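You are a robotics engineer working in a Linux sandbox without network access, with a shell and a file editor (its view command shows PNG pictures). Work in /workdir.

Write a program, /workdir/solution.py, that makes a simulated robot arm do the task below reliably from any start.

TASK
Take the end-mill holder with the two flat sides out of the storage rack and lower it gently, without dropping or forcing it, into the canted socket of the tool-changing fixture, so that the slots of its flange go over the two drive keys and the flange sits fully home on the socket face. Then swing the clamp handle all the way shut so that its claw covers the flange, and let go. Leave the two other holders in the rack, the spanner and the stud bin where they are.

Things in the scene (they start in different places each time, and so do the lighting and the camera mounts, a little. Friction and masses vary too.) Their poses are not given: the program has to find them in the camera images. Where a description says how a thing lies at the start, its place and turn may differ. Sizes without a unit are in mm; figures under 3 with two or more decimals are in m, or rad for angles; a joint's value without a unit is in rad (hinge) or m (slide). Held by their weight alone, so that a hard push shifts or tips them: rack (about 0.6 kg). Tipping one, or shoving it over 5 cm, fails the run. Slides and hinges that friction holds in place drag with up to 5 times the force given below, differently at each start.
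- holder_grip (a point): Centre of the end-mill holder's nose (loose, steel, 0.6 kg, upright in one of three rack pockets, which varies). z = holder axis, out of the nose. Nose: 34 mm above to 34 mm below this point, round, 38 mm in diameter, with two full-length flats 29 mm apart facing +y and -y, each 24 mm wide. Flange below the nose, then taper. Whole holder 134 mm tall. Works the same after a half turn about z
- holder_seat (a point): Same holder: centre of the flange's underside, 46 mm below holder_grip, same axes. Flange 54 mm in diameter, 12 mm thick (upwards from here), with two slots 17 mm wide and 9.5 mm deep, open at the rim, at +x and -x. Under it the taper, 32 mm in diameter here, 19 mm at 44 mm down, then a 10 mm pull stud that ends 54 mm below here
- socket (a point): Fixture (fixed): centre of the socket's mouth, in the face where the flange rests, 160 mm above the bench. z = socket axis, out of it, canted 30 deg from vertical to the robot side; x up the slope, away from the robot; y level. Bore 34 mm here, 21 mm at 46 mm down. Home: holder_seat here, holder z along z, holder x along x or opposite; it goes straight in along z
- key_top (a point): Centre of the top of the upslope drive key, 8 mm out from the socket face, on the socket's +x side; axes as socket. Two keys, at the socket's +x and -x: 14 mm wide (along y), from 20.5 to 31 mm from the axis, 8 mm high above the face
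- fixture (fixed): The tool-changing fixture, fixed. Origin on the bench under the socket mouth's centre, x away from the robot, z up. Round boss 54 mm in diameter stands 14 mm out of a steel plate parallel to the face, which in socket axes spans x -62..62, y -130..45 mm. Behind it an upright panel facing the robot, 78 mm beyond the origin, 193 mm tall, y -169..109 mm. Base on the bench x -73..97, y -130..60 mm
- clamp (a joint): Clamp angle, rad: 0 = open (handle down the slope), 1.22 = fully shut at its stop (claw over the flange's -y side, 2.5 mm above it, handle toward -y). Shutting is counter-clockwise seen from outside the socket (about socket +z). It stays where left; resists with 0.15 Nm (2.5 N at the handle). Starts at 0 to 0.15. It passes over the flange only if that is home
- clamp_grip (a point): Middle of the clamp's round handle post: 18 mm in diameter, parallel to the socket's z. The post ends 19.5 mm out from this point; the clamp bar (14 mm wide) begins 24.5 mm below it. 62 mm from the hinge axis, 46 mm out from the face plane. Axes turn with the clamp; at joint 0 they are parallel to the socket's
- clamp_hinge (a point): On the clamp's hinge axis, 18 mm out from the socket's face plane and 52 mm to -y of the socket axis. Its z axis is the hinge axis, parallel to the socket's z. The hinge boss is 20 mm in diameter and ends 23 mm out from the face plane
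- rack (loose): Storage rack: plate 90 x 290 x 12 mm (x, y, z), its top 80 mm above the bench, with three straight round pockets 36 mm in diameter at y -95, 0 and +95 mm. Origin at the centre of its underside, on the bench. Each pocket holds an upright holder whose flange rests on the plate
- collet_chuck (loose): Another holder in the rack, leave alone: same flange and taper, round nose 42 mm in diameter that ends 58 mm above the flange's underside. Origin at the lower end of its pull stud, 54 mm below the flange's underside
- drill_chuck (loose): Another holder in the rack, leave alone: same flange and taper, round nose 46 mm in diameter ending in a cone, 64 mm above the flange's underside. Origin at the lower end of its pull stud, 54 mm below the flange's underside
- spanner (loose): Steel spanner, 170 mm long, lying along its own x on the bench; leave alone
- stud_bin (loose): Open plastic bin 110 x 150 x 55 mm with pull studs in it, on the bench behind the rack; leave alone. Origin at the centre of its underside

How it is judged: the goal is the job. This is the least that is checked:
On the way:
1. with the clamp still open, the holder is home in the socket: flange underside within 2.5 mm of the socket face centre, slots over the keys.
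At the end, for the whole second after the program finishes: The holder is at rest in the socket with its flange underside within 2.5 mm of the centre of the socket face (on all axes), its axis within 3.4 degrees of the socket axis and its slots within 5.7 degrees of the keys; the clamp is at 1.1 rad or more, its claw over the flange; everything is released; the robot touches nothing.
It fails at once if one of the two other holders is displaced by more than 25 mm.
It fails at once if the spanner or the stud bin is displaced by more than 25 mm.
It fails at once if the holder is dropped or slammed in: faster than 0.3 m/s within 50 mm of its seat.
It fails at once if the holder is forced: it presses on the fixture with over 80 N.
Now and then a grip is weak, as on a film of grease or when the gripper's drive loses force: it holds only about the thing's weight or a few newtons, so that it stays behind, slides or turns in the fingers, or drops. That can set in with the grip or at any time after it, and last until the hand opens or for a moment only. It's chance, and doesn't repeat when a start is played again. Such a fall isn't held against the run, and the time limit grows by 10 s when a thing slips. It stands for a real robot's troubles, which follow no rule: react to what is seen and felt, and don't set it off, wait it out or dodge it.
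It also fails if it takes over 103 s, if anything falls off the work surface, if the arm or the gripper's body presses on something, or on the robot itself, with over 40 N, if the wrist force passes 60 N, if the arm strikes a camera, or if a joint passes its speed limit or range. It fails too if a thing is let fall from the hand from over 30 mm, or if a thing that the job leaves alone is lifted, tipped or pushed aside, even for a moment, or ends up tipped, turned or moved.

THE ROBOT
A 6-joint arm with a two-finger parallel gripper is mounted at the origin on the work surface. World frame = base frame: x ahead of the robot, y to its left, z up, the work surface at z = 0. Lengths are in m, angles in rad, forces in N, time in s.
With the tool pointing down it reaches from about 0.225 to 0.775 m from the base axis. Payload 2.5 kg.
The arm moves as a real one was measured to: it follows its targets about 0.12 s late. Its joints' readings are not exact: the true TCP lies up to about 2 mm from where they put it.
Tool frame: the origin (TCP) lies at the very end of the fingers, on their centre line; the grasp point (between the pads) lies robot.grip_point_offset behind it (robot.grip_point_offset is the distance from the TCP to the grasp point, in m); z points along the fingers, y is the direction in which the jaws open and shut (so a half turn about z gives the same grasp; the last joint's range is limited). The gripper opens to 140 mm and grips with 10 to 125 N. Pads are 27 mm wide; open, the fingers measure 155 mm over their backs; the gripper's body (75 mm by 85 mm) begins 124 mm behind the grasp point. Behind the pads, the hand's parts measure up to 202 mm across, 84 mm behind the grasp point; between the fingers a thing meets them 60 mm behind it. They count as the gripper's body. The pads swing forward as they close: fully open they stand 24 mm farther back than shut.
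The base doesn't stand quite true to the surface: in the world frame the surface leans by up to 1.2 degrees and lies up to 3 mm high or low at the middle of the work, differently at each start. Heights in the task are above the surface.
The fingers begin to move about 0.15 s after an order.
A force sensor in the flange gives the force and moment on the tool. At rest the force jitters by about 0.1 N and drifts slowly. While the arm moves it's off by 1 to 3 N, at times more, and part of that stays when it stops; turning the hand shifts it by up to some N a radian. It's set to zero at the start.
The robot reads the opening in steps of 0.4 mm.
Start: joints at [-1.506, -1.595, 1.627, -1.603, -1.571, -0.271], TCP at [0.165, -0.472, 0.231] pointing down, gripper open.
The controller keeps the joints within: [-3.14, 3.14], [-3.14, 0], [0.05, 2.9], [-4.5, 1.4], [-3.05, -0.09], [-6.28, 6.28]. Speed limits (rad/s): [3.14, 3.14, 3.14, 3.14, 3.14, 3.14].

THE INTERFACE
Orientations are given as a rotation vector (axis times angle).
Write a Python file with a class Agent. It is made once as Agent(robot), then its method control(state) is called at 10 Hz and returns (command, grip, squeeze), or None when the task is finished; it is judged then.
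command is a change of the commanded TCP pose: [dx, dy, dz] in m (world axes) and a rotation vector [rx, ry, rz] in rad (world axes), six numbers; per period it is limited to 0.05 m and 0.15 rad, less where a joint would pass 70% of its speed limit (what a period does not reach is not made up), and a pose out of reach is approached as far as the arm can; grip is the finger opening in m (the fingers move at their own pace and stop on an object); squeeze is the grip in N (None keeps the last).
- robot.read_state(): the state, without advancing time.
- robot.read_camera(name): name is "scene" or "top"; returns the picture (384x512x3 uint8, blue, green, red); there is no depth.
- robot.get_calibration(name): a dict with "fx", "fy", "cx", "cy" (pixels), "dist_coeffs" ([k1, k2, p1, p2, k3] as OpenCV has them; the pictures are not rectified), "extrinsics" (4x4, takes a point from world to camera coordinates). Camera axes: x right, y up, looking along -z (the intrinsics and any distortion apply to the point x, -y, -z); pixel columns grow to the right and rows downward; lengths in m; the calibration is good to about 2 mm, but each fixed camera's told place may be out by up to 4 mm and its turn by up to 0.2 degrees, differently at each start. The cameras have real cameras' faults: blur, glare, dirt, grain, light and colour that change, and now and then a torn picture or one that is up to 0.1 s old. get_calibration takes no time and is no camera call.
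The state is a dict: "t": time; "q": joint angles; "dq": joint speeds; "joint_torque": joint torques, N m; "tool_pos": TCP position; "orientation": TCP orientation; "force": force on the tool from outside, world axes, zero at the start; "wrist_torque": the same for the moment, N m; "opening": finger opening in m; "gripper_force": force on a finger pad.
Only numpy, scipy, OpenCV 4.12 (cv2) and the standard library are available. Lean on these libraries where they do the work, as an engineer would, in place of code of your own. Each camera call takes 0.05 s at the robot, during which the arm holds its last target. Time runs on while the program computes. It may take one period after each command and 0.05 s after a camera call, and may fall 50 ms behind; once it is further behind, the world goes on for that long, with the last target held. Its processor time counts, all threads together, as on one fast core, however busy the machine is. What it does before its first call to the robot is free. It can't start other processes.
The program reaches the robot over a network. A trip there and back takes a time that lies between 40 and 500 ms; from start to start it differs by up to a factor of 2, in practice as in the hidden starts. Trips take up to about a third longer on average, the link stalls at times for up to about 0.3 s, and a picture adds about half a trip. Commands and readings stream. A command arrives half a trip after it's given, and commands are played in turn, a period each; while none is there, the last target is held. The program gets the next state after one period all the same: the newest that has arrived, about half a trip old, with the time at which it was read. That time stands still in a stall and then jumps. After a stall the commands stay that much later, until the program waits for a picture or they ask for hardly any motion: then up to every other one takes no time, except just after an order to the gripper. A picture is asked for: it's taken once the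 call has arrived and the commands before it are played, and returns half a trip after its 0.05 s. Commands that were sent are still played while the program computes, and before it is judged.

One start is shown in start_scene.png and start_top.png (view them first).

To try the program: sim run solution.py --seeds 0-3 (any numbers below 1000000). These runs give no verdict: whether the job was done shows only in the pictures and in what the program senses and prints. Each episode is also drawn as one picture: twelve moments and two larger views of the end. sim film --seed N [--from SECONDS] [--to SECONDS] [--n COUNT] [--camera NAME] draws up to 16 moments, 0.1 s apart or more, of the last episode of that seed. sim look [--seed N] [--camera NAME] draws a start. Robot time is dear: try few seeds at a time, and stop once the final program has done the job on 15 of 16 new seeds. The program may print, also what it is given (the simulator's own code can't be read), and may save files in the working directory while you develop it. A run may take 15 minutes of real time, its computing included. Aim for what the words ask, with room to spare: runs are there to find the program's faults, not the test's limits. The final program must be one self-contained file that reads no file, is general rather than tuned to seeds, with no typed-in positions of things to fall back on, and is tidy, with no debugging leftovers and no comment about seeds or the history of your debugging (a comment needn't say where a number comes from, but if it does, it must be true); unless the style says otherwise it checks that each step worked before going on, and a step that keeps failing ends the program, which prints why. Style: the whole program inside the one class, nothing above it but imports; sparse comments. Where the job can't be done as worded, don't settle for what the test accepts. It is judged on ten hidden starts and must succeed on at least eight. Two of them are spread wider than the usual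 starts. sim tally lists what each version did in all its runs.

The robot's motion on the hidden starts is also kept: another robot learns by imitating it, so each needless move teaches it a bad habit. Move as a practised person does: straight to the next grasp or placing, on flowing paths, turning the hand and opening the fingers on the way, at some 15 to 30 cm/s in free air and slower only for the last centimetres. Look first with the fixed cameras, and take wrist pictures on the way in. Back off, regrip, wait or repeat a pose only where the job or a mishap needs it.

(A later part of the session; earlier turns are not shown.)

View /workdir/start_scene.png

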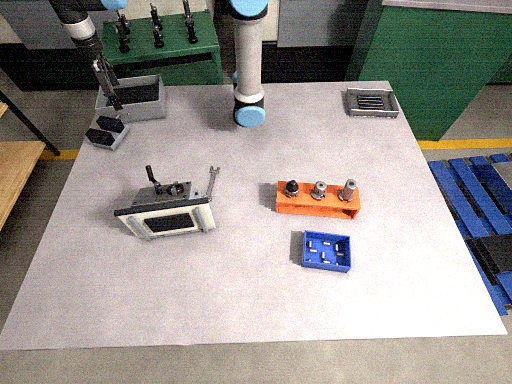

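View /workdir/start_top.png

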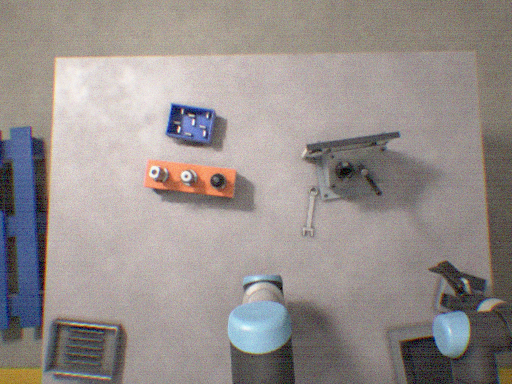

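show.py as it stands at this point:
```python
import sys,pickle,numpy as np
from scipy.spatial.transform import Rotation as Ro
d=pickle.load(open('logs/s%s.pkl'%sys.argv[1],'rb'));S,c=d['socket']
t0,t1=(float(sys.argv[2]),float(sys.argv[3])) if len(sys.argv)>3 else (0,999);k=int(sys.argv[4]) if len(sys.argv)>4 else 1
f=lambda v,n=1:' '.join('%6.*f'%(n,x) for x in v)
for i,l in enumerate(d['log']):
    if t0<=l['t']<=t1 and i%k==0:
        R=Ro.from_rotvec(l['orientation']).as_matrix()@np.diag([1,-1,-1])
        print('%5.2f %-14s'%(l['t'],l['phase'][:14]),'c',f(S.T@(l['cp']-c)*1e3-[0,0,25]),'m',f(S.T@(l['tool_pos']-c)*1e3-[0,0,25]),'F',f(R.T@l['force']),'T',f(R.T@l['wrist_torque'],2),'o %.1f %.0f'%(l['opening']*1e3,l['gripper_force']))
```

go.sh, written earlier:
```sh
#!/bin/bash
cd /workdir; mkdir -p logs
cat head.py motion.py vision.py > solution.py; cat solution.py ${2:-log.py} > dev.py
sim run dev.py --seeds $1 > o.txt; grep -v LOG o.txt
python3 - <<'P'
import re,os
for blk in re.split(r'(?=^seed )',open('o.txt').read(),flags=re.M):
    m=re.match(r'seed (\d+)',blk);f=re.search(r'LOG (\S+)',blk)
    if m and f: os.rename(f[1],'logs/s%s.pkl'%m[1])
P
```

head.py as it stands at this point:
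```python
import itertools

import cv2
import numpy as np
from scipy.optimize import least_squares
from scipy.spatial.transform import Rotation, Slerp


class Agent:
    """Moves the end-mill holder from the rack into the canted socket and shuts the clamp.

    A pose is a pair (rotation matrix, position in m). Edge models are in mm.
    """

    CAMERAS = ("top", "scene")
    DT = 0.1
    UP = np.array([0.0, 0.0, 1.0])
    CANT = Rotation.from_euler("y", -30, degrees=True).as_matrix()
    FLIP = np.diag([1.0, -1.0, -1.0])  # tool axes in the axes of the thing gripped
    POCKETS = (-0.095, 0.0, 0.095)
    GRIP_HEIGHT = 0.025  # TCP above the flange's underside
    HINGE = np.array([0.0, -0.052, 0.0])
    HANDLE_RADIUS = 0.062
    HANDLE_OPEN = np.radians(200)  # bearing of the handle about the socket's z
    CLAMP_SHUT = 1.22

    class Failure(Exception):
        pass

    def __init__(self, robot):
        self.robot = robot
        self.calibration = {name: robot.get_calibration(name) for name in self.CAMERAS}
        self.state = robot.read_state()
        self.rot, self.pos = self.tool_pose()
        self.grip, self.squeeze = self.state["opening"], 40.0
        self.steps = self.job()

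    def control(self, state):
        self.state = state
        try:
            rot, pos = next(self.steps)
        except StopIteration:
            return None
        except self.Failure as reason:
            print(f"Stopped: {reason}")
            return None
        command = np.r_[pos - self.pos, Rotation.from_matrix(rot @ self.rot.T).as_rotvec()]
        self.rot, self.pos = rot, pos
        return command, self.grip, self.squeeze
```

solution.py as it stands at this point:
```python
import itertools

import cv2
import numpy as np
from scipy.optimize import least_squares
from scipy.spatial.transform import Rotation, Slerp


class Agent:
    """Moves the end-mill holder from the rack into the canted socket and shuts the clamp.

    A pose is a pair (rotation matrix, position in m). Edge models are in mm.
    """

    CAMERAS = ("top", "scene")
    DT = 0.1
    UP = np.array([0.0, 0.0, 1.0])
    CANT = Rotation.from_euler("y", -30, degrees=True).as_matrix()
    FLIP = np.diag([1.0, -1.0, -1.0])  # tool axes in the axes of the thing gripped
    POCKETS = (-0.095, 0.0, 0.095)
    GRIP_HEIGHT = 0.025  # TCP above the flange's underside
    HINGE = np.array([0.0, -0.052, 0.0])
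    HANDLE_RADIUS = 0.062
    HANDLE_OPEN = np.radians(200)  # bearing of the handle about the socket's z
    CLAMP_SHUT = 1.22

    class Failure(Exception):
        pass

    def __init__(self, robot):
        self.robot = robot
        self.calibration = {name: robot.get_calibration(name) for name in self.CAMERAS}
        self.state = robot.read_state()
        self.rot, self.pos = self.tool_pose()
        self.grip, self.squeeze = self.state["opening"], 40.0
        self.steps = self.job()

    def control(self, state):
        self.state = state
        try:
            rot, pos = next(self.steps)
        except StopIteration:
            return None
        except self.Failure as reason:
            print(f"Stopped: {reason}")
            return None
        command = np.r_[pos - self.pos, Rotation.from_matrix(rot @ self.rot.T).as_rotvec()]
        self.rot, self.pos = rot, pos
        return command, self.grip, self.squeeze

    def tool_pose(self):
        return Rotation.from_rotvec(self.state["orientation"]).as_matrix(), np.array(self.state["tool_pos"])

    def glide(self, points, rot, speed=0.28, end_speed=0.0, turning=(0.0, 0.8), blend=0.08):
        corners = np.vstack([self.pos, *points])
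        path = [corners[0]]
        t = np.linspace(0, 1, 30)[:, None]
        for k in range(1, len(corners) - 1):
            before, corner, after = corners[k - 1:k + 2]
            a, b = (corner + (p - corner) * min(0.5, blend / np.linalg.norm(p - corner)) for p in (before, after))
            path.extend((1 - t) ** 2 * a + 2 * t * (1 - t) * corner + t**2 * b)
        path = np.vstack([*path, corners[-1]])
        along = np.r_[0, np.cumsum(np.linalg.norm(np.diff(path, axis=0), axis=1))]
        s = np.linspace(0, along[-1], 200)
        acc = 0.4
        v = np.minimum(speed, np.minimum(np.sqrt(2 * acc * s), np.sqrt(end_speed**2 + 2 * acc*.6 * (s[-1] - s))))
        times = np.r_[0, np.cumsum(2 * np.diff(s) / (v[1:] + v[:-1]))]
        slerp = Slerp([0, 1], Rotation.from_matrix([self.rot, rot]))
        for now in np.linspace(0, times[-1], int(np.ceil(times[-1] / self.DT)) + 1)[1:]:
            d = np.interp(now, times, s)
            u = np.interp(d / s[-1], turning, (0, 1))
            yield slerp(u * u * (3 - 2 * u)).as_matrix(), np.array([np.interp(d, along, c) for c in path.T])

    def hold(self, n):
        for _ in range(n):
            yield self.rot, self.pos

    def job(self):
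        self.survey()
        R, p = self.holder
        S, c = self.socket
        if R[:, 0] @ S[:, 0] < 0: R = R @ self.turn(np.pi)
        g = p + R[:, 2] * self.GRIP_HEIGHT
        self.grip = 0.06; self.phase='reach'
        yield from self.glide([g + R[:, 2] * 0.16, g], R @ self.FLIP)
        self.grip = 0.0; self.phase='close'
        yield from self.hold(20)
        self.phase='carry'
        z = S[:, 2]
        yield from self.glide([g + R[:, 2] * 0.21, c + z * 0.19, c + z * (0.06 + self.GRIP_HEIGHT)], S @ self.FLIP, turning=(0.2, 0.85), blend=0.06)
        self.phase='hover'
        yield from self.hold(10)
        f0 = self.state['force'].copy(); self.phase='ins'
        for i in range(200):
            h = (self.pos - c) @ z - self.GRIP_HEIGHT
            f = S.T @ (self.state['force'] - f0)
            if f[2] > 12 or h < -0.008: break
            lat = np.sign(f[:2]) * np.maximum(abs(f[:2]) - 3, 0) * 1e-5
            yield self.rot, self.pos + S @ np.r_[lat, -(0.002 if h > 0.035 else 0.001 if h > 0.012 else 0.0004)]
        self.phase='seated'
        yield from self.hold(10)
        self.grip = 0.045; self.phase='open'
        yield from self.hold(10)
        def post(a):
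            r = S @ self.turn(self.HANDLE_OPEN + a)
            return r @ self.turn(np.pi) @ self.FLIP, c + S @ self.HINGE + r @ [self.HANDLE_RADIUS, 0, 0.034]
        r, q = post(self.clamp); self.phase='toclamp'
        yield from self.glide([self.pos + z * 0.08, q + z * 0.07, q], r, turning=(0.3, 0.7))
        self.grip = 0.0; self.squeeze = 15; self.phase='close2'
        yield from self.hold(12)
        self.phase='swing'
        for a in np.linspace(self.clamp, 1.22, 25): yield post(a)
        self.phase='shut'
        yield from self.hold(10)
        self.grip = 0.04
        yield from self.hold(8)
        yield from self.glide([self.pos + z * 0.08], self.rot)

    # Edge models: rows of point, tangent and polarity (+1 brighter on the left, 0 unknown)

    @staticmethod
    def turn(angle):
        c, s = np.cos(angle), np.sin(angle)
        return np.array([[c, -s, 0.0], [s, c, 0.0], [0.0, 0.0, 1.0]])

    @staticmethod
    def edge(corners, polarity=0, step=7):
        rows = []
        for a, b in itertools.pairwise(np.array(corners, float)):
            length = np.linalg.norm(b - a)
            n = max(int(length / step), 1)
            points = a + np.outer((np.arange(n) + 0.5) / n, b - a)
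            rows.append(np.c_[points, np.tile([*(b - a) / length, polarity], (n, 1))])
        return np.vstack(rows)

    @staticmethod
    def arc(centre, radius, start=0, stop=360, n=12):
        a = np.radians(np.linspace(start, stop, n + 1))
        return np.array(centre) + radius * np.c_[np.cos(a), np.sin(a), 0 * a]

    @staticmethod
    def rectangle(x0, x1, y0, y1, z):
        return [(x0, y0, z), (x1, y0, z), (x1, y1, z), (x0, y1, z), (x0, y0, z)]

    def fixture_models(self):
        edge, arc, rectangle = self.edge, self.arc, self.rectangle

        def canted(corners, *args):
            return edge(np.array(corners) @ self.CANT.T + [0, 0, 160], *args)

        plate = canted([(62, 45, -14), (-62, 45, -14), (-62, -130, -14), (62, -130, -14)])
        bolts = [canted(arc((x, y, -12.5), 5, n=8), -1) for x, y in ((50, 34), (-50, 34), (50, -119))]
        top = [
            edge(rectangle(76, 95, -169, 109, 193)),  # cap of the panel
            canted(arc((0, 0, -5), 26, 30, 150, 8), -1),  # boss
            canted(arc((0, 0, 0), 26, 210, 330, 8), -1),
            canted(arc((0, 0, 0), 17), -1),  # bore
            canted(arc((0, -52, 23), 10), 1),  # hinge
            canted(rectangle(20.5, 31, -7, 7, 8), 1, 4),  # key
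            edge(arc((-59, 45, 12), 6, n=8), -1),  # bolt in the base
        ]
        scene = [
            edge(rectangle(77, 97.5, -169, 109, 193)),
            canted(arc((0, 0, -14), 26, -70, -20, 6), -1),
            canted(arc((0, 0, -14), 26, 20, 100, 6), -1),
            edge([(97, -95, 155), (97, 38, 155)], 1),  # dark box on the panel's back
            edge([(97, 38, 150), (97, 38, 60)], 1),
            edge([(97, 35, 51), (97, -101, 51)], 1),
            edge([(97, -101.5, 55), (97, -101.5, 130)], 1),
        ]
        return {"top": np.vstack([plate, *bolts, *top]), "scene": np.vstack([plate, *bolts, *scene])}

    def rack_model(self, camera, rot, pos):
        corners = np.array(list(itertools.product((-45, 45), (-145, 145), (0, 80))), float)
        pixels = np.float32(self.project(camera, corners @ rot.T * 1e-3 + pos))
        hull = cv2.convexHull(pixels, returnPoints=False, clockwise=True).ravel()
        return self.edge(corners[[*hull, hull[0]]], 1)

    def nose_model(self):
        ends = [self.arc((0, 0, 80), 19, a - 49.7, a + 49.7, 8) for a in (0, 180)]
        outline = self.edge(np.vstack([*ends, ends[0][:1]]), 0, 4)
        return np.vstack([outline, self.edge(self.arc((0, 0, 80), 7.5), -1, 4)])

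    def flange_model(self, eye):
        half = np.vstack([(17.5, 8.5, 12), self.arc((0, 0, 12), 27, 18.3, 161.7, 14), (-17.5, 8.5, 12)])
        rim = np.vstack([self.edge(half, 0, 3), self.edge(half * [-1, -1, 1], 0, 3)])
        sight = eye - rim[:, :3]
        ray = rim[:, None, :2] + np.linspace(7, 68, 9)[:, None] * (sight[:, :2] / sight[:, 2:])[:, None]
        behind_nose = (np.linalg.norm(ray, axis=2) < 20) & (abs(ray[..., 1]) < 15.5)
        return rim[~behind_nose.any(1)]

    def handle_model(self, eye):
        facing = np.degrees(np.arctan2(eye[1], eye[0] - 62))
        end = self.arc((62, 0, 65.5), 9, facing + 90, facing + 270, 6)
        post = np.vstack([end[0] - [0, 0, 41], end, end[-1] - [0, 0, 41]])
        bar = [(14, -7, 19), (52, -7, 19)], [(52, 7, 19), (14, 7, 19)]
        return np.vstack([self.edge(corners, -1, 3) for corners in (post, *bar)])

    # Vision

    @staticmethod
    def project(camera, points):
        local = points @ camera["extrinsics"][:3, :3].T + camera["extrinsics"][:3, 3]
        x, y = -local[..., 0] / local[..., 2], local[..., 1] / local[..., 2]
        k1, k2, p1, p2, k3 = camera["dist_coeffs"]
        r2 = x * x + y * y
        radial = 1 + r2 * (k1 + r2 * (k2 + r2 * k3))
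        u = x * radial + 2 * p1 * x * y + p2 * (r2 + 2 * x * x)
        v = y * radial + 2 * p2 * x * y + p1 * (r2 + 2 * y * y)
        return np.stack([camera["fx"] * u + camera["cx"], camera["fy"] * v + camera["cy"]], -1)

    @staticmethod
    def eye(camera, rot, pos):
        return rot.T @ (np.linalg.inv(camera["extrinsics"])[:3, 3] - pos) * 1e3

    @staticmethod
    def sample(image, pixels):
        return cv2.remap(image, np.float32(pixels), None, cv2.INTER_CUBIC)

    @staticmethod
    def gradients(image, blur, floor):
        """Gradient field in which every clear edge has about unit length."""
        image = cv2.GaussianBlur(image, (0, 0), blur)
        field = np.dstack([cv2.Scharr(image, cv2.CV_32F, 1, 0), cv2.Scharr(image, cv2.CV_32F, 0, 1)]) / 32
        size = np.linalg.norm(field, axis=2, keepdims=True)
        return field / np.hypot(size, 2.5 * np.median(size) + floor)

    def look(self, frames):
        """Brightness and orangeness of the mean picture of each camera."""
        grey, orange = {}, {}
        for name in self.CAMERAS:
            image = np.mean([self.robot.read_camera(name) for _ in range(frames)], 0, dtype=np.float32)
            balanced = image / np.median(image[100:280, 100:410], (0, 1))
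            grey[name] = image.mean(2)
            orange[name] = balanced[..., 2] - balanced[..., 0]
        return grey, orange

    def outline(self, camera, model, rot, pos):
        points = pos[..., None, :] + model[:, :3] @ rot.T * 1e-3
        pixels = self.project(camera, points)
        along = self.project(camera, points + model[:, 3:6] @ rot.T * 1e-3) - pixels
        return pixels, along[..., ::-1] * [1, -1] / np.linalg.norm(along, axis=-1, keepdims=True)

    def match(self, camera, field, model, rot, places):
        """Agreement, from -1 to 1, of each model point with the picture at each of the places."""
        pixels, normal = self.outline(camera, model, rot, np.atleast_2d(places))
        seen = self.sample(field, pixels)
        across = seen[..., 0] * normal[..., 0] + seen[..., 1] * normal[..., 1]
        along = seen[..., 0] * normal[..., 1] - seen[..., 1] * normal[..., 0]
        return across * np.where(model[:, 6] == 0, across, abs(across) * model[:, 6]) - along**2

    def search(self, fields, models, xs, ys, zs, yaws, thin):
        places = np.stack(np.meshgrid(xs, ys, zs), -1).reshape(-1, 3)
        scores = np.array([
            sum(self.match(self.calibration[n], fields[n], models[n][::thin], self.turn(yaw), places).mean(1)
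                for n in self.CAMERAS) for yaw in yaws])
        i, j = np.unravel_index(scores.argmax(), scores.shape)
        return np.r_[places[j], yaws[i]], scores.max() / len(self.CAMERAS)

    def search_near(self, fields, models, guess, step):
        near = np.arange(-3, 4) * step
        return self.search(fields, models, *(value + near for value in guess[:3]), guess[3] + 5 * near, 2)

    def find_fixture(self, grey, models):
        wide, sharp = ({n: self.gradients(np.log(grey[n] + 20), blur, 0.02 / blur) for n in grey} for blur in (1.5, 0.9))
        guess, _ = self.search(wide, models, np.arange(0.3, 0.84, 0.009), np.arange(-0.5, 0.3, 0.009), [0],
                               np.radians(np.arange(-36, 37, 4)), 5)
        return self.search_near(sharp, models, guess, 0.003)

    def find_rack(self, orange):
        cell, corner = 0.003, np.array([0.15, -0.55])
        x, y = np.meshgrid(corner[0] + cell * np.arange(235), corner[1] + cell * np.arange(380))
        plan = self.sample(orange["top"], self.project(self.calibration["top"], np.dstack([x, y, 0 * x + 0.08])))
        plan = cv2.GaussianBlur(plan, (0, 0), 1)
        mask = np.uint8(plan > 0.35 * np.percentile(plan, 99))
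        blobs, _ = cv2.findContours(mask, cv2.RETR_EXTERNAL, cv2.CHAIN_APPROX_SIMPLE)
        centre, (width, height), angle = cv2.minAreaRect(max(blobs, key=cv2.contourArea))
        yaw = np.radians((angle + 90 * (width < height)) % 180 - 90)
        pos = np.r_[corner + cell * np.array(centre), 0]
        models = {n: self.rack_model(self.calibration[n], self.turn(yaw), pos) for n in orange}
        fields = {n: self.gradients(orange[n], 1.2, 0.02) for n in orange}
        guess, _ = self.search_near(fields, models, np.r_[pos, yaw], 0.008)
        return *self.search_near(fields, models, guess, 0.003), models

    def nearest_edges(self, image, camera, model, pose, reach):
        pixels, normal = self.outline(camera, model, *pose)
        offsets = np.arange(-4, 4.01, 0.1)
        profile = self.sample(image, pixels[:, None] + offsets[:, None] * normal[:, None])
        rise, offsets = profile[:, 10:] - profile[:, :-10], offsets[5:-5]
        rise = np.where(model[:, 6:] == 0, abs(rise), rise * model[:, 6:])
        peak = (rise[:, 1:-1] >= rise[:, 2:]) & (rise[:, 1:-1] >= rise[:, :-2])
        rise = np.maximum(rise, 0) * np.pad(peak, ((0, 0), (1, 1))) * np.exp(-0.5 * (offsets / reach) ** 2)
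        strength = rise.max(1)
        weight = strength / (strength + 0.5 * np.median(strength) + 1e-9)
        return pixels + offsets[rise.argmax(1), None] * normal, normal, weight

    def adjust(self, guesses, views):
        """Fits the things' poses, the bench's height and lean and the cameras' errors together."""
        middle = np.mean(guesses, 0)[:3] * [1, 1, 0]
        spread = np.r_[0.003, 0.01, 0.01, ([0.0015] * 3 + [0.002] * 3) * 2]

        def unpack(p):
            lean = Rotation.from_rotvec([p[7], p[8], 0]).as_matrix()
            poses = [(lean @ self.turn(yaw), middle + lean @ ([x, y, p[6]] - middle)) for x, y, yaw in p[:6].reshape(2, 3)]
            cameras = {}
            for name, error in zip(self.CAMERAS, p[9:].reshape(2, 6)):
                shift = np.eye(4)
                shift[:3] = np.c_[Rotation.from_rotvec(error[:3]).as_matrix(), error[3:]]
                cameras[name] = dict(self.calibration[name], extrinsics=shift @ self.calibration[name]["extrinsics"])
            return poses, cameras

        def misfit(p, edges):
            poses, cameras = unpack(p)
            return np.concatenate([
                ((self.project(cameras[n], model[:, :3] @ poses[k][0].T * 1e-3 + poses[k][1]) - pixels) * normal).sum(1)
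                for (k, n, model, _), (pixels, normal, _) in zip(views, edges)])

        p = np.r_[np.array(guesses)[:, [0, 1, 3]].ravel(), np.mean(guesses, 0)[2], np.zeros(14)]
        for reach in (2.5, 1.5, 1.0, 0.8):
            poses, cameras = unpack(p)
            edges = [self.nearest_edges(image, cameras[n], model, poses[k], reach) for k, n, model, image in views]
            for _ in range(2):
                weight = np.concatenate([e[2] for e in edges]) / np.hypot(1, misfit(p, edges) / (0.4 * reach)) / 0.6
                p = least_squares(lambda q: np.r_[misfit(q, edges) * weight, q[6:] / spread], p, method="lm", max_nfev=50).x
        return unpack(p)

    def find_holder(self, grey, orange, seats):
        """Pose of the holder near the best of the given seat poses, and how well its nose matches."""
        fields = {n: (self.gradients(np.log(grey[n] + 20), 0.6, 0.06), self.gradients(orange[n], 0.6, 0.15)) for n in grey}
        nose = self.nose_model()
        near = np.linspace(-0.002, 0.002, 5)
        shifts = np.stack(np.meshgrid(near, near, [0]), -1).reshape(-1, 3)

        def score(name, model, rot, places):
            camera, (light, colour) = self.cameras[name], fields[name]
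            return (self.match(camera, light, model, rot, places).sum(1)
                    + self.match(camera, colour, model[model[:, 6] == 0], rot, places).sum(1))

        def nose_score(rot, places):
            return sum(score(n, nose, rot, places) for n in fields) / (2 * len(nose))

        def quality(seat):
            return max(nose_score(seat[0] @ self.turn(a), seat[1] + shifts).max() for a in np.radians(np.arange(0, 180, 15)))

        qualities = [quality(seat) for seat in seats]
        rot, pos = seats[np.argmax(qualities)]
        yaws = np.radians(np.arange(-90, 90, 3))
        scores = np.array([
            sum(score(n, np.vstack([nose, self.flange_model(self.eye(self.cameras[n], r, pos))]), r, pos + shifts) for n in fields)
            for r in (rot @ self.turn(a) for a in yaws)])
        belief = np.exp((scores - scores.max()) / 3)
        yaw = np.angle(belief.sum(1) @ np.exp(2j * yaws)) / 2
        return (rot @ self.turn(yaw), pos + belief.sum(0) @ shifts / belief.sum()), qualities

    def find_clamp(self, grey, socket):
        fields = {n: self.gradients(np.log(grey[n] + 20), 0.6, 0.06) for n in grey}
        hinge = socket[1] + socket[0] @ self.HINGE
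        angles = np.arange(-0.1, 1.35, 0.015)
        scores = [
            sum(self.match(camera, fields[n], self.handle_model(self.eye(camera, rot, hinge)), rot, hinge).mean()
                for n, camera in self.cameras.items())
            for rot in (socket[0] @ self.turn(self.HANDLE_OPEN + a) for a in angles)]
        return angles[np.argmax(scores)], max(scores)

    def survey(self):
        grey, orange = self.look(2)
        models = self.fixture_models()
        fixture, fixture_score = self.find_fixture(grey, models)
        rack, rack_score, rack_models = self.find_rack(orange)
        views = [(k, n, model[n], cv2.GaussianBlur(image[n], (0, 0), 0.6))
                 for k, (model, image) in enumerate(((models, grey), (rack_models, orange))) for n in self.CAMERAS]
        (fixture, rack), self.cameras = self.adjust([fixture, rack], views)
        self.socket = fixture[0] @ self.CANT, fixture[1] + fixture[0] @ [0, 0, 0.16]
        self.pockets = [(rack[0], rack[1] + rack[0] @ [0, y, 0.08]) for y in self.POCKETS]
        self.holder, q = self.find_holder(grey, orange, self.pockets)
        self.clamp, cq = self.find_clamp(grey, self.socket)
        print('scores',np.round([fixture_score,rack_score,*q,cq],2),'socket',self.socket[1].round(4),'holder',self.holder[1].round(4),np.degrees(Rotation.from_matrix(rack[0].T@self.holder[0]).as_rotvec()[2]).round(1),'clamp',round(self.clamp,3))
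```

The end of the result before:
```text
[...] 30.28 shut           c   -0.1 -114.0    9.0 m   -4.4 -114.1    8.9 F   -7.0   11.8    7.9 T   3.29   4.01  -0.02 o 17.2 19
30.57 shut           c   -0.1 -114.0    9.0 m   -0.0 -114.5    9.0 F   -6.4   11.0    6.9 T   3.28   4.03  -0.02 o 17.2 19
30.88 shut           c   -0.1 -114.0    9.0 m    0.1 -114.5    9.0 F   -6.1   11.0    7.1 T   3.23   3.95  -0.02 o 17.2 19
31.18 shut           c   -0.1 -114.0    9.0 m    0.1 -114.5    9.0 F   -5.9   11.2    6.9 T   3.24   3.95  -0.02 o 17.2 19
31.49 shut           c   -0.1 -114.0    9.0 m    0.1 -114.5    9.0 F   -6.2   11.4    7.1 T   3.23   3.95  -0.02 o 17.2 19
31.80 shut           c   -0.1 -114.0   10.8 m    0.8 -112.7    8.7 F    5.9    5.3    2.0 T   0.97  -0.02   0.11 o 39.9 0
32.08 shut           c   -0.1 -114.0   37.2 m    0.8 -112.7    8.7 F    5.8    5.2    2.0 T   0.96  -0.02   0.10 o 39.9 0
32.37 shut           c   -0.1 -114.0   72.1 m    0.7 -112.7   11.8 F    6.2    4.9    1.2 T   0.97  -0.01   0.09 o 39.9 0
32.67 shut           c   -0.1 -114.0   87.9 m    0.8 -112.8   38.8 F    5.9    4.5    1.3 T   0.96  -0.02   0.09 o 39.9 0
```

```bash
cd /workdir; python3 show.py 1 8.4 11.3; sim film --seed 1 --from 10.2 --to 11.7 --n 12 --camera scene; cat > kin.py <<'E'
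import numpy as np,pickle
from scipy.spatial.transform import Rotation as Ro
def fk(q):
    T=np.eye(4);o=[]
    for t,d,a,al in zip(q,(.1625,0,0,.1333,.0997,.0996),(0,-.425,-.3922,0,0,0),(np.pi/2,0,0,np.pi/2,-np.pi/2,0)):
        c,s,ca,sa=np.cos(t),np.sin(t),np.cos(al),np.sin(al)
        T=T@np.array([[c,-s*ca,s*sa,a*c],[s,c*ca,-c*sa,a*s],[0,sa,ca,d],[0,0,0,1]]);o.append(T)
    return o
if __name__=='__main__':
  np.set_printoptions(suppress=True,precision=4,linewidth=200)
  d=pickle.load(open('logs/s1.pkl','rb'))
  for l in d['log'][::30]:
    T=np.diag([-1,-1,1,1])@fk(l['q'])[-1];R=Ro.from_rotvec(l['orientation']).as_matrix()
    print(l['q'],T[:3,:3].T@(l['tool_pos']-T[:3,3]),Ro.from_matrix(T[:3,:3].T@R).as_rotvec())
  print([(l['t'],l['dq'].round(1)) for l in d['log'] if abs(l['dq']).max()>1.5])
E
python3 kin.py
```

```text
 8.49 close          c -132.1  322.9  -12.2 m -132.0  322.9  -11.9 F    0.3    3.3    0.1 T   0.02  -0.01   0.05 o 60.1 0
 8.58 close          c -132.1  322.9  -12.2 m -132.1  322.9  -12.1 F    0.0    3.1    0.2 T   0.03  -0.01   0.05 o 39.9 0
 8.68 close          c -132.1  322.9  -12.2 m -131.8  323.0  -12.1 F    0.3    3.1    4.1 T  -0.14  -0.01   0.05 o 28.3 40
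 8.79 close          c -132.1  322.9  -12.2 m -131.8  323.0  -12.1 F    0.2    3.2    4.1 T  -0.13   0.02   0.05 o 28.3 40
 8.90 close          c -132.1  322.9  -12.2 m -131.8  323.0  -12.1 F    0.5    3.5    3.4 T   0.06  -0.10   0.04 o 28.3 40
 8.97 close          c -132.1  322.9  -12.2 m -131.8  323.0  -12.1 F    0.6    3.1    2.0 T   0.04  -0.14   0.04 o 28.3 34
 9.07 close          c -132.1  322.9  -12.2 m -131.8  323.0  -12.1 F    0.6    3.4    2.5 T   0.11  -0.18   0.05 o 28.7 27
 9.19 close          c -132.1  322.9  -12.2 m -131.8  323.0  -12.1 F    0.7    3.6    2.5 T   0.10  -0.18   0.04 o 28.7 27
 9.30 close          c -132.1  322.9  -12.2 m -131.8  323.0  -12.1 F    0.7    3.6    2.6 T   0.11  -0.18   0.04 o 28.7 27
 9.40 close          c -132.1  322.9  -12.2 m -131.9  323.0  -12.1 F    0.7    3.6    2.4 T   0.11  -0.17   0.04 o 28.7 27
 9.50 close          c -132.1  322.9  -12.2 m -131.8  323.0  -12.1 F    0.6    3.7    2.4 T   0.11  -0.17   0.05 o 28.7 27
 9.59 close          c -132.1  322.9  -12.2 m -131.8  323.0  -12.2 F    0.7    3.6    2.5 T   0.10  -0.17   0.04 o 28.7 27
 9.68 close          c -132.1  322.9  -12.2 m -131.8  323.0  -12.1 F    0.7    3.8    2.5 T   0.11  -0.18   0.04 o 28.7 27
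 9.80 close          c -132.1  322.9  -12.2 m -131.8  323.0  -12.1 F    0.5    3.5    2.6 T   0.11  -0.17   0.04 o 28.7 27
 9.89 close          c -132.1  322.9  -12.2 m -131.8  323.0  -12.1 F    0.9    3.6    2.6 T   0.10  -0.18   0.04 o 28.7 27
 9.99 carry          c -130.9  322.9  -10.1 m -131.8  323.0  -12.1 F    0.5    3.4    2.5 T   0.11  -0.17   0.04 o 28.7 27
10.03 carry          c -128.2  322.9   -5.4 m -131.8  323.0  -12.1 F    0.7    3.6    2.5 T   0.10  -0.17   0.05 o 28.7 27
10.19 carry          c -123.3  322.9    3.0 m -131.8  323.0  -12.1 F    0.6    3.7    2.4 T   0.10  -0.17   0.05 o 28.7 27
10.28 carry          c -116.5  322.9   14.9 m -131.8  323.0  -12.1 F    0.8    3.6    2.4 T   0.10  -0.17   0.04 o 28.7 27
10.40 carry          c -107.7  322.9   30.1 m -131.9  323.0  -12.1 F    1.0    4.0    0.3 T   0.21  -0.26   0.05 o 28.7 27
10.48 carry          c  -97.0  322.9   48.7 m -131.7  322.9  -11.3 F    0.8    4.1   -1.9 T   0.22  -0.10   0.07 o 28.7 26
10.59 carry          c  -84.3  322.9   70.7 m -129.9  322.9   -8.1 F    0.9    4.1   -3.0 T   0.26  -0.02   0.06 o 28.7 24
10.68 carry          c  -70.4  322.9   94.6 m -126.7  322.9   -2.5 F    0.3    3.2   -2.3 T   0.25  -0.01   0.06 o 28.3 20
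10.78 carry          c  -56.6  322.9  118.6 m -121.8  323.0    5.9 F   -0.4    4.3   -2.4 T   0.27  -0.02   0.05 o 28.3 25
10.84 carry          c  -42.7  318.5  141.9 m -117.2  323.0   13.8 F   -0.4    4.5   -2.6 T   0.32  -0.01   0.06 o 28.0 27
10.97 carry          c  -30.6  302.5  160.4 m -106.1  323.1   32.7 F    0.4    4.6   -1.3 T   0.30  -0.03   0.06 o 26.9 27
11.06 carry          c  -23.7  277.1  168.2 m  -95.9  323.0   49.9 F   -0.9    2.8   -0.1 T   0.03  -0.01   0.06 o 0.7 0
11.15 carry          c  -21.0  249.6  168.6 m  -84.4  323.1   69.7 F    1.1    3.2   -0.9 T   0.02  -0.02   0.05 o 0.0 0
11.29 carry          c  -18.6  222.0  168.2 m  -65.0  323.1  102.9 F    0.3    4.0   -0.2 T   0.09  -0.01   0.05 o 0.0 0
picture: /workdir/pics/part_0_1.png
[-1.5063 -1.5945  1.6272 -1.6035 -1.5708 -0.2713] [-0.0006 -0.0003  0.2438] [ 0.     -0.     -1.5708]
[-0.1624 -1.8316  1.7517 -1.4843 -1.568   0.293 ] [-0.0007  0.0001  0.2438] [ 0.      0.     -1.5708]
[ 0.1462 -1.5507  1.9056 -1.9204 -1.566   0.5551] [-0.0007  0.0003  0.2437] [ 0.      0.     -1.5708]
[-0.8142 -2.1537  2.1087 -1.9624 -1.2865 -0.5362] [-0.0005 -0.0007  0.244 ] [ 0.     -0.     -1.5708]
[-0.7401 -2.0164  2.2214 -2.2309 -1.3182 -0.4673] [-0.0006 -0.0007  0.2439] [ 0.      0.     -1.5708]
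[-0.7192 -1.96    2.2495 -2.3202 -1.3275 -0.4479] [-0.0006 -0.0007  0.2439] [ 0.     -0.     -1.5708]
[-0.7099 -1.9315  2.2611 -2.3623 -1.3316 -0.4394] [-0.0006 -0.0007  0.2439] [ 0.      0.     -1.5708]
[-0.7064 -1.9199  2.2654 -2.379  -1.3332 -0.4361] [-0.0006 -0.0007  0.2439] [-0.      0.     -1.5708]
[-1.0372 -2.049   2.3446 -2.234  -1.1998 -1.1837] [-0.     -0.0009  0.244 ] [ 0.     -0.     -1.5708]
[-1.0015 -1.8877  2.1851 -2.2488 -1.2161 -2.242 ] [ 0.0008 -0.0005  0.244 ] [ 0.     -0.     -1.5708]
[(25.6917, array([-0.8, -0.5,  0. ,  0.7,  0.3, -1.8])), (25.8, array([-0.8, -0.3,  0.1,  0.4,  0.3, -2.1])), (25.8833, array([-0.7, -0.2,  0.2,  0.3,  0.3, -1.9]))]
```

View /workdir/pics/part_0_1.png

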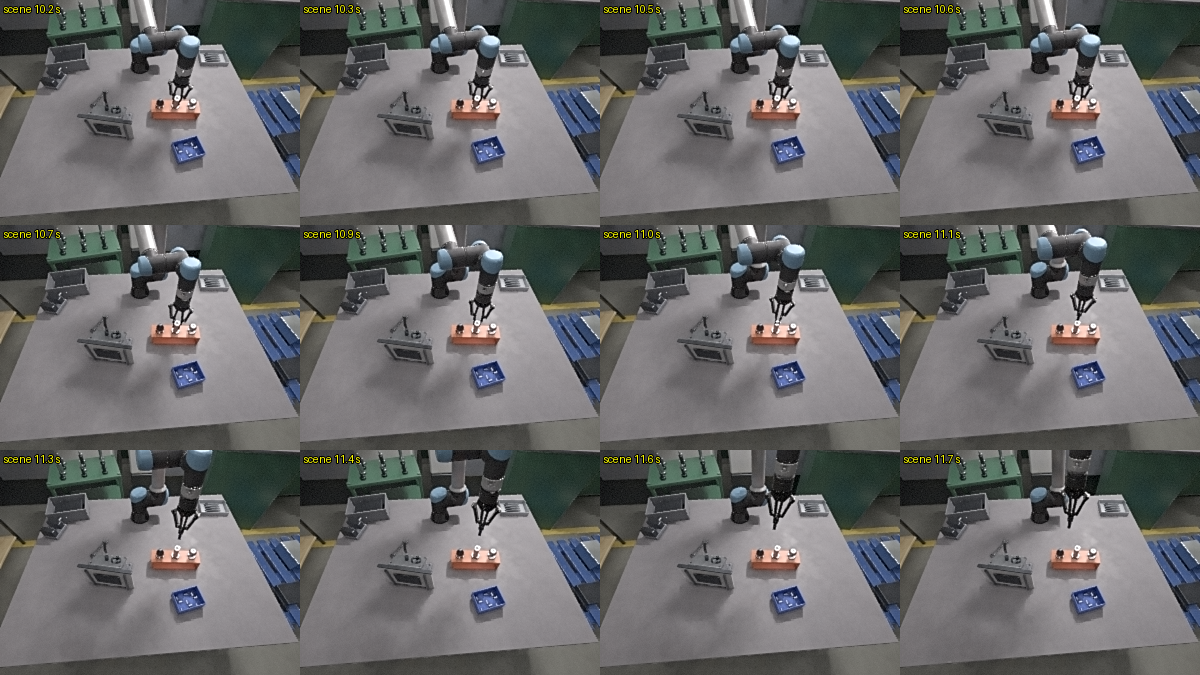

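```bash
cd /workdir; python3 - <<'E'
s=open('head.py').read()
s=s.replace('''    CLAMP_SHUT = 1.22
''','''    CLAMP_SHUT = 1.22
    FLATS = 0.029
    FIRM, LIGHT, HARD = 45.0, 14.0, 120.0  # squeezes: carrying, in contact, after a slip
    LEVER = 0.35  # from the force sensor to contacts below the fingers
''')
s=s.replace('''        self.grip, self.squeeze = self.state["opening"], 40.0
''','''        self.start = self.rot, self.pos
        self.velocity = np.zeros(3)
        self.grip, self.squeeze = self.state["opening"], self.FIRM
''')
s=s.replace('''        self.rot, self.pos = rot, pos
''','''        self.rot, self.pos, self.velocity = rot, pos, command[:3] / self.DT
''')
open('head.py','w').write(s)
s=open('vision.py').read()
s=s[:s.index('    def survey')]+'''    def survey(self):
        models = self.fixture_models()
        for frames in (2, 4, 6):
            grey, orange = self.look(frames)
            fixture, fixture_score = self.find_fixture(grey, models)
            rack, rack_score, rack_models = self.find_rack(orange)
            if fixture_score < 0.3 or rack_score < 0.45:
                continue
            views = [(k, n, model[n], cv2.GaussianBlur(image[n], (0, 0), 0.6))
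                     for k, (model, image) in enumerate(((models, grey), (rack_models, orange))) for n in self.CAMERAS]
            (fixture, rack), self.cameras = self.adjust([fixture, rack], views)
            self.socket = fixture[0] @ self.CANT, fixture[1] + fixture[0] @ [0, 0, 0.16]
            self.pockets = [(rack[0], rack[1] + rack[0] @ [0, y, 0.08]) for y in self.POCKETS]
            self.clamp, _ = self.find_clamp(grey, self.socket)
            holder, qualities = self.find_holder(grey, orange, self.pockets)
            print('scores',np.round([fixture_score,rack_score,*qualities],2),'socket',self.socket[1].round(4),'holder',holder[1].round(4),np.degrees(Rotation.from_matrix(rack[0].T@holder[0]).as_rotvec()[2]).round(1),'clamp',round(self.clamp,3))
            if max(qualities) > 0.45:
                return holder
        raise self.Failure("the fixture, the rack or the holder cannot be made out in the pictures")
'''
s=s.replace("np.stack(np.meshgrid(near, near, [0]), -1).reshape(-1, 3)\n","np.stack(np.meshgrid(near, near, [0]), -1).reshape(-1, 3)\n")
s=s.replace("seat[1] + shifts)","seat[1] + shifts @ seat[0].T)").replace("        yaws = np.radians(np.arange(-90, 90, 3))\n","        places = pos + shifts @ rot.T\n        yaws = np.radians(np.arange(-90, 90, 3))\n").replace("r, pos + shifts)","r, places)").replace("pos + belief.sum(0) @ shifts / belief.sum()","belief.sum(0) @ places / belief.sum()")
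open('vision.py','w').write(s)
E
cat > motion.py <<'E'
    # The job. Each step is a generator of tool poses, one per period.

    def job(self):
        holder = self.survey()
        for _ in range(4):
            if (yield from self.pick(holder)):
                if not (yield from self.carry(holder)):
                    print('SLIP', self.state['t'], self.state['gripper_force'], self.state['opening'])
                    self.squeeze = self.HARD
                    yield from self.brake()
                    yield from self.wait(lambda: False, 1.5)
                    self.look(2)
                    raise self.Failure('slip')
                h = yield from self.lower(self.socket, 0.001)
                print('height', h, 'centre', self.centre)
                if abs(h) < 0.004:
                    break
                self.look(2)
                raise self.Failure('not home')
            else:
                raise self.Failure('bad grip %s' % self.state['opening'])
        yield from self.release(0.046)
        yield from self.shut_clamp()
        grey, orange = self.look(1)
        S, c = self.socket
        print('final', self.find_clamp(grey, self.socket), np.round(self.find_holder(grey, orange, [(S, c + S[:, 2] * h) for h in (-0.004, 0, 0.004, 0.008)])[1], 2))

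    def pick(self, holder):
        rot, seat = holder
        if rot[:, 0] @ self.socket[0][:, 0] < 0:
            rot = rot @ self.turn(np.pi)
        self.held = self.FLIP, np.array([0, 0, self.GRIP_HEIGHT])
        tool, grasp = self.tool_for(rot, seat)
        self.grip, self.squeeze = 0.056, self.FIRM
        yield from self.glide([grasp + 0.15 * rot[:, 2], grasp], tool, turning=(0, 0.8), blend=0.09)
        self.grip = 0.0
        yield from self.wait(lambda: self.state["gripper_force"] > 0.5 * self.squeeze or self.state["opening"] < 0.02, 3)
        return abs(self.state["opening"] - self.FLATS) < 0.002

    def carry(self, holder):
        rot, mouth = self.socket
        tool, entry = self.tool_for(rot, mouth + 0.058 * rot[:, 2])
        path = [self.pos + 0.2 * holder[0][:, 2], entry + 0.11 * rot[:, 2], entry]
        motion = self.glide(path, tool, turning=(0.25, 0.85), blend=0.06, gentle=0.045, end_speed=0.05)
        return (yield from self.until(self.slipping, motion))

    def lower(self, seat, gap):
        """Slides the taper down the low side of a bore until the flange bears; returns the height of that."""
        rot, mouth = seat
        self.squeeze = self.LIGHT
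        self.centre = np.zeros(2)
        lean = np.array([-1.0, 0.0])
        height = (self.held_pose(self.rot, self.pos)[1] - mouth) @ rot[:, 2]
        side, free, touched = np.zeros(2), [], False
        while True:
            at = rot.T @ (self.held_pose(*self.tool_pose())[1] - mouth)
            torque = rot.T @ self.state["wrist_torque"]
            load = np.array([-torque[1] / self.LEVER, torque[0] / self.LEVER, rot[:, 2] @ self.state["force"]])
            if at[2] > 0.05 or not free:
                free.append(load)
            load = load - np.median(free[-3:], 0)
            press = np.linalg.norm(load[:2])
            if load[2] > 5 + 0.6 * press or press > 30 or at[2] < -0.006:
                break
            if press > 0.8 and 0.009 < at[2] < 0.044:
                wall = at[:2] + load[:2] * (0.0002 + (gap + 0.148 * at[2]) / press)
                self.centre += (0.5 if touched else 1.0) * (wall - self.centre)
                touched = True
            aside = gap + 0.148 * height if touched else 0.005
            aside *= np.interp(height, (0.002, 0.008, 0.034, 0.044), (0, 1, 1, 0))
            side += np.clip(self.centre + lean * aside + [0.001, 0] - side, -0.001, 0.001)
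            height -= self.DT * np.interp(height, (0.003, 0.009, 0.02, 0.055), (0.003, 0.008, 0.015, 0.05))
            height = max(height, -0.007)
            yield self.tool_for(rot, mouth + rot @ [*side, height])
        yield self.tool_for(rot, mouth + rot @ [*side, at[2]])
        return at[2]

    def release(self, opening):
        self.grip = opening
        if not (yield from self.wait(lambda: self.state["opening"] > opening - 0.008, 3)):
            raise self.Failure("the fingers do not open")

    def handle_pose(self, angle):
        rot, mouth = self.socket
        handle = rot @ self.turn(self.HANDLE_OPEN + angle)
        post = mouth + rot @ (self.HINGE + [*self.centre, 0]) + handle @ [self.HANDLE_RADIUS, 0, 0.034]
        return handle @ self.turn(np.pi) @ self.FLIP, post

    def shut_clamp(self):
        out = self.socket[0][:, 2]
        tool, post = self.handle_pose(self.clamp)
        yield from self.glide([self.pos + 0.08 * out, post + 0.07 * out, post], tool, turning=(0.2, 0.85))
        self.grip, self.squeeze = 0.0, self.LIGHT
        yield from self.wait(lambda: self.state["gripper_force"] > 5 or self.state["opening"] < 0.01, 3)
        if abs(self.state["opening"] - 0.018) > 0.004:
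            raise self.Failure("missed the handle")
        yield from self.swing()
        yield from self.release(0.036)
        yield from self.glide([self.pos + 0.08 * out], self.rot)

    def swing(self):
        """Follows the handle's arc until it is felt to stop; returns the angle reached."""
        rot, mouth = self.socket
        hinge = mouth + rot @ (self.HINGE + [*self.centre, 0])
        angle, rate, drags = self.clamp, 0.0, []
        for _ in range(80):
            tool, pos = self.tool_pose()
            x, y, _ = (rot @ self.turn(self.HANDLE_OPEN)).T @ (pos - hinge)
            reached = np.arctan2(y, x)
            push = tool[:, 0] @ self.state["wrist_torque"] / self.LEVER
            if reached < self.CLAMP_SHUT - 0.08 or not drags:
                drags.append(push)
            if push > np.median(drags[-3:]) + 4 or push > drags[0] + 28:
                break
            rate = min(rate + 0.25, np.interp(self.CLAMP_SHUT - angle, (0.03, 0.3), (0.08, 0.9)))
            angle = min(angle + rate * self.DT, self.CLAMP_SHUT + 0.14)
            yield self.handle_pose(angle)
        print('swing', reached, angle)
        yield self.handle_pose(reached)
        return reached

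    # Motion

    def tool_pose(self):
        return Rotation.from_rotvec(self.state["orientation"]).as_matrix(), np.array(self.state["tool_pos"])

    def held_pose(self, rot, pos):
        return rot @ self.held[0], pos + rot @ self.held[1]

    def tool_for(self, rot, seat):
        tool = rot @ self.held[0].T
        return tool, seat - tool @ self.held[1]

    def slipping(self):
        return self.state["gripper_force"] < 0.8 * self.FIRM or abs(self.state["opening"] - self.FLATS) > 0.002

    def until(self, alarm, motion):
        for pose in motion:
            if alarm():
                return False
            yield pose
        return True

    def wait(self, done, seconds):
        return not (yield from self.until(done, [(self.rot, self.pos)] * round(seconds / self.DT)))

    def brake(self):
        while np.linalg.norm(self.velocity) > 0.02:
            yield self.rot, self.pos + 0.4 * self.velocity * self.DT

    def glide(self, points, rot, turning=(0.0, 1.0), blend=0.08, gentle=0.0, end_speed=0.0):
        """Flows through the points on rounded corners, turning to rot over the given share of the way."""
        corners = np.vstack([self.pos, *points])
        t = np.linspace(0, 1, 60)[:, None]
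        pieces = [corners[0]]
        for before, corner, after in zip(corners, corners[1:], corners[2:]):
            a, b = (corner + (p - corner) * min(0.49, blend / max(np.linalg.norm(p - corner), 1e-6)) for p in (before, after))
            pieces.append((1 - t) ** 2 * a + 2 * t * (1 - t) * corner + t**2 * b)
        dense = np.vstack([*pieces, corners[-1]])
        along = np.r_[0, np.cumsum(np.linalg.norm(np.diff(dense, axis=0), axis=1))]
        s, ds = np.linspace(0, max(along[-1], 1e-4), 150, retstep=True)
        path = np.column_stack([np.interp(s, along, c) for c in dense.T])
        share = np.interp(s / s[-1], turning, (0, 1))
        share = share**2 * (3 - 2 * share)
        slerp = Slerp([0, 1], Rotation.from_matrix([self.rot, rot]))

        # Time per metre needed for the hand's speed and turn, the base joint's turn and the bends
        wrist = (path - slerp(share).apply([0, 0, 0.344]))[:, :2]
        arm = np.sqrt(np.maximum((wrist**2).sum(1) - 0.133**2, 0.05**2))
        pace = np.max([
            np.where(s < gentle, 1 / 0.07, 1 / 0.28),
            np.gradient(share, ds) * Rotation.from_matrix(rot @ self.rot.T).magnitude() / 1.0,
            np.linalg.norm(np.gradient(wrist, ds, axis=0), axis=1) / arm / 1.0,
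            np.sqrt(np.linalg.norm(np.gradient(np.gradient(path, ds, axis=0), ds, axis=0), axis=1) / 1.0)], 0)
        limit = np.r_[0, 1 / pace[1:-1], end_speed]
        gap = s[:, None] - s
        speed = np.sqrt((limit**2 + 2 * np.where(gap > 0, 0.45, -0.3) * gap).min(1))
        times = np.r_[0, np.cumsum(2 * ds / (speed[1:] + speed[:-1]))]
        for now in np.linspace(0, times[-1], int(times[-1] / self.DT) + 2)[1:]:
            yield slerp(np.interp(now, times, share)).as_matrix(), np.array([np.interp(now, times, c) for c in path.T])

E
./go.sh 2-5
```

```text
seed 2: ran (27.37 s, 2.27 s of it while the program computed)
  peaks (forces smoothed over 0.04 s; joint_speed as a share of its limit): {'wrist_N': 40.19, 'joint_speed': 0.55}
  printed:
    scores [0.71 0.84 0.13 0.29 0.94] socket [ 0.4752 -0.127   0.1579] holder [0.5568 0.3068 0.0852] -19.2 clamp 0.125
    height 0.00016518526594453824 centre [ 0.00330867 -0.00116398]
    swing 1.217876450058239 1.2711166891980956
    final (np.float64(1.2799999999999998), np.float64(1.2113851496872998)) [0.3  0.43 0.21 0.16]
seed 3: ran (27.23 s, 2.23 s of it while the program computed)
  peaks (forces smoothed over 0.04 s; joint_speed as a share of its limit): {'wrist_N': 42.96, 'joint_speed': 0.44}
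  printed:
    scores [0.73 0.87 0.1  0.39 0.97] socket [ 0.5584 -0.2089  0.1572] holder [0.535  0.2322 0.0808] 17.6 clamp 0.14
    height 0.0017205178543994476 centre [0.00227285 0.00042156]
    swing 1.221730623774552 1.280826136706985
    final (np.float64(1.265), np.float64(1.5502926191329762)) [0.26 0.49 0.35 0.1 ]
seed 4: ran (24.31 s, 2.2 s of it while the program computed)
  peaks (forces smoothed over 0.04 s; joint_speed as a share of its limit): {'wrist_N': 20.12, 'joint_speed': 0.41}
  printed:
    scores [0.67 0.88 0.84 0.17 0.05] socket [ 0.6611 -0.2099  0.1612] holder [0.5308 0.1485 0.083 ] 2.4 clamp 0.065
    height -0.0003228087379090661 centre [ 0.00245755 -0.0002041 ]
    swing 0.0807885107224642 0.395
    final (np.float64(0.12499999999999997), np.float64(1.5746953333401592)) [0.63 0.66 0.52 0.3 ]
seed 5: ran (12.93 s, 1.91 s of it while the program computed)
  peaks (forces smoothed over 0.04 s; joint_speed as a share of its limit): {'wrist_N': 11.38, 'joint_speed': 0.26}
  printed:
    scores [0.58 0.83 0.13 0.77 0.29] socket [ 0.6722 -0.1707  0.156 ] holder [0.4289 0.1212 0.0832] -14.2 clamp 0.005
    SLIP 8.1667 29.41573620912095 0.028348
    Stopped: slip
seed 2 drawn, picture: /workdir/pics/film_30_2.png
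seed 3 drawn, picture: /workdir/pics/film_30_3.png
seed 4 drawn, picture: /workdir/pics/film_30_4.png
seed 5 drawn, picture: /workdir/pics/film_30_5.png
4 run
```

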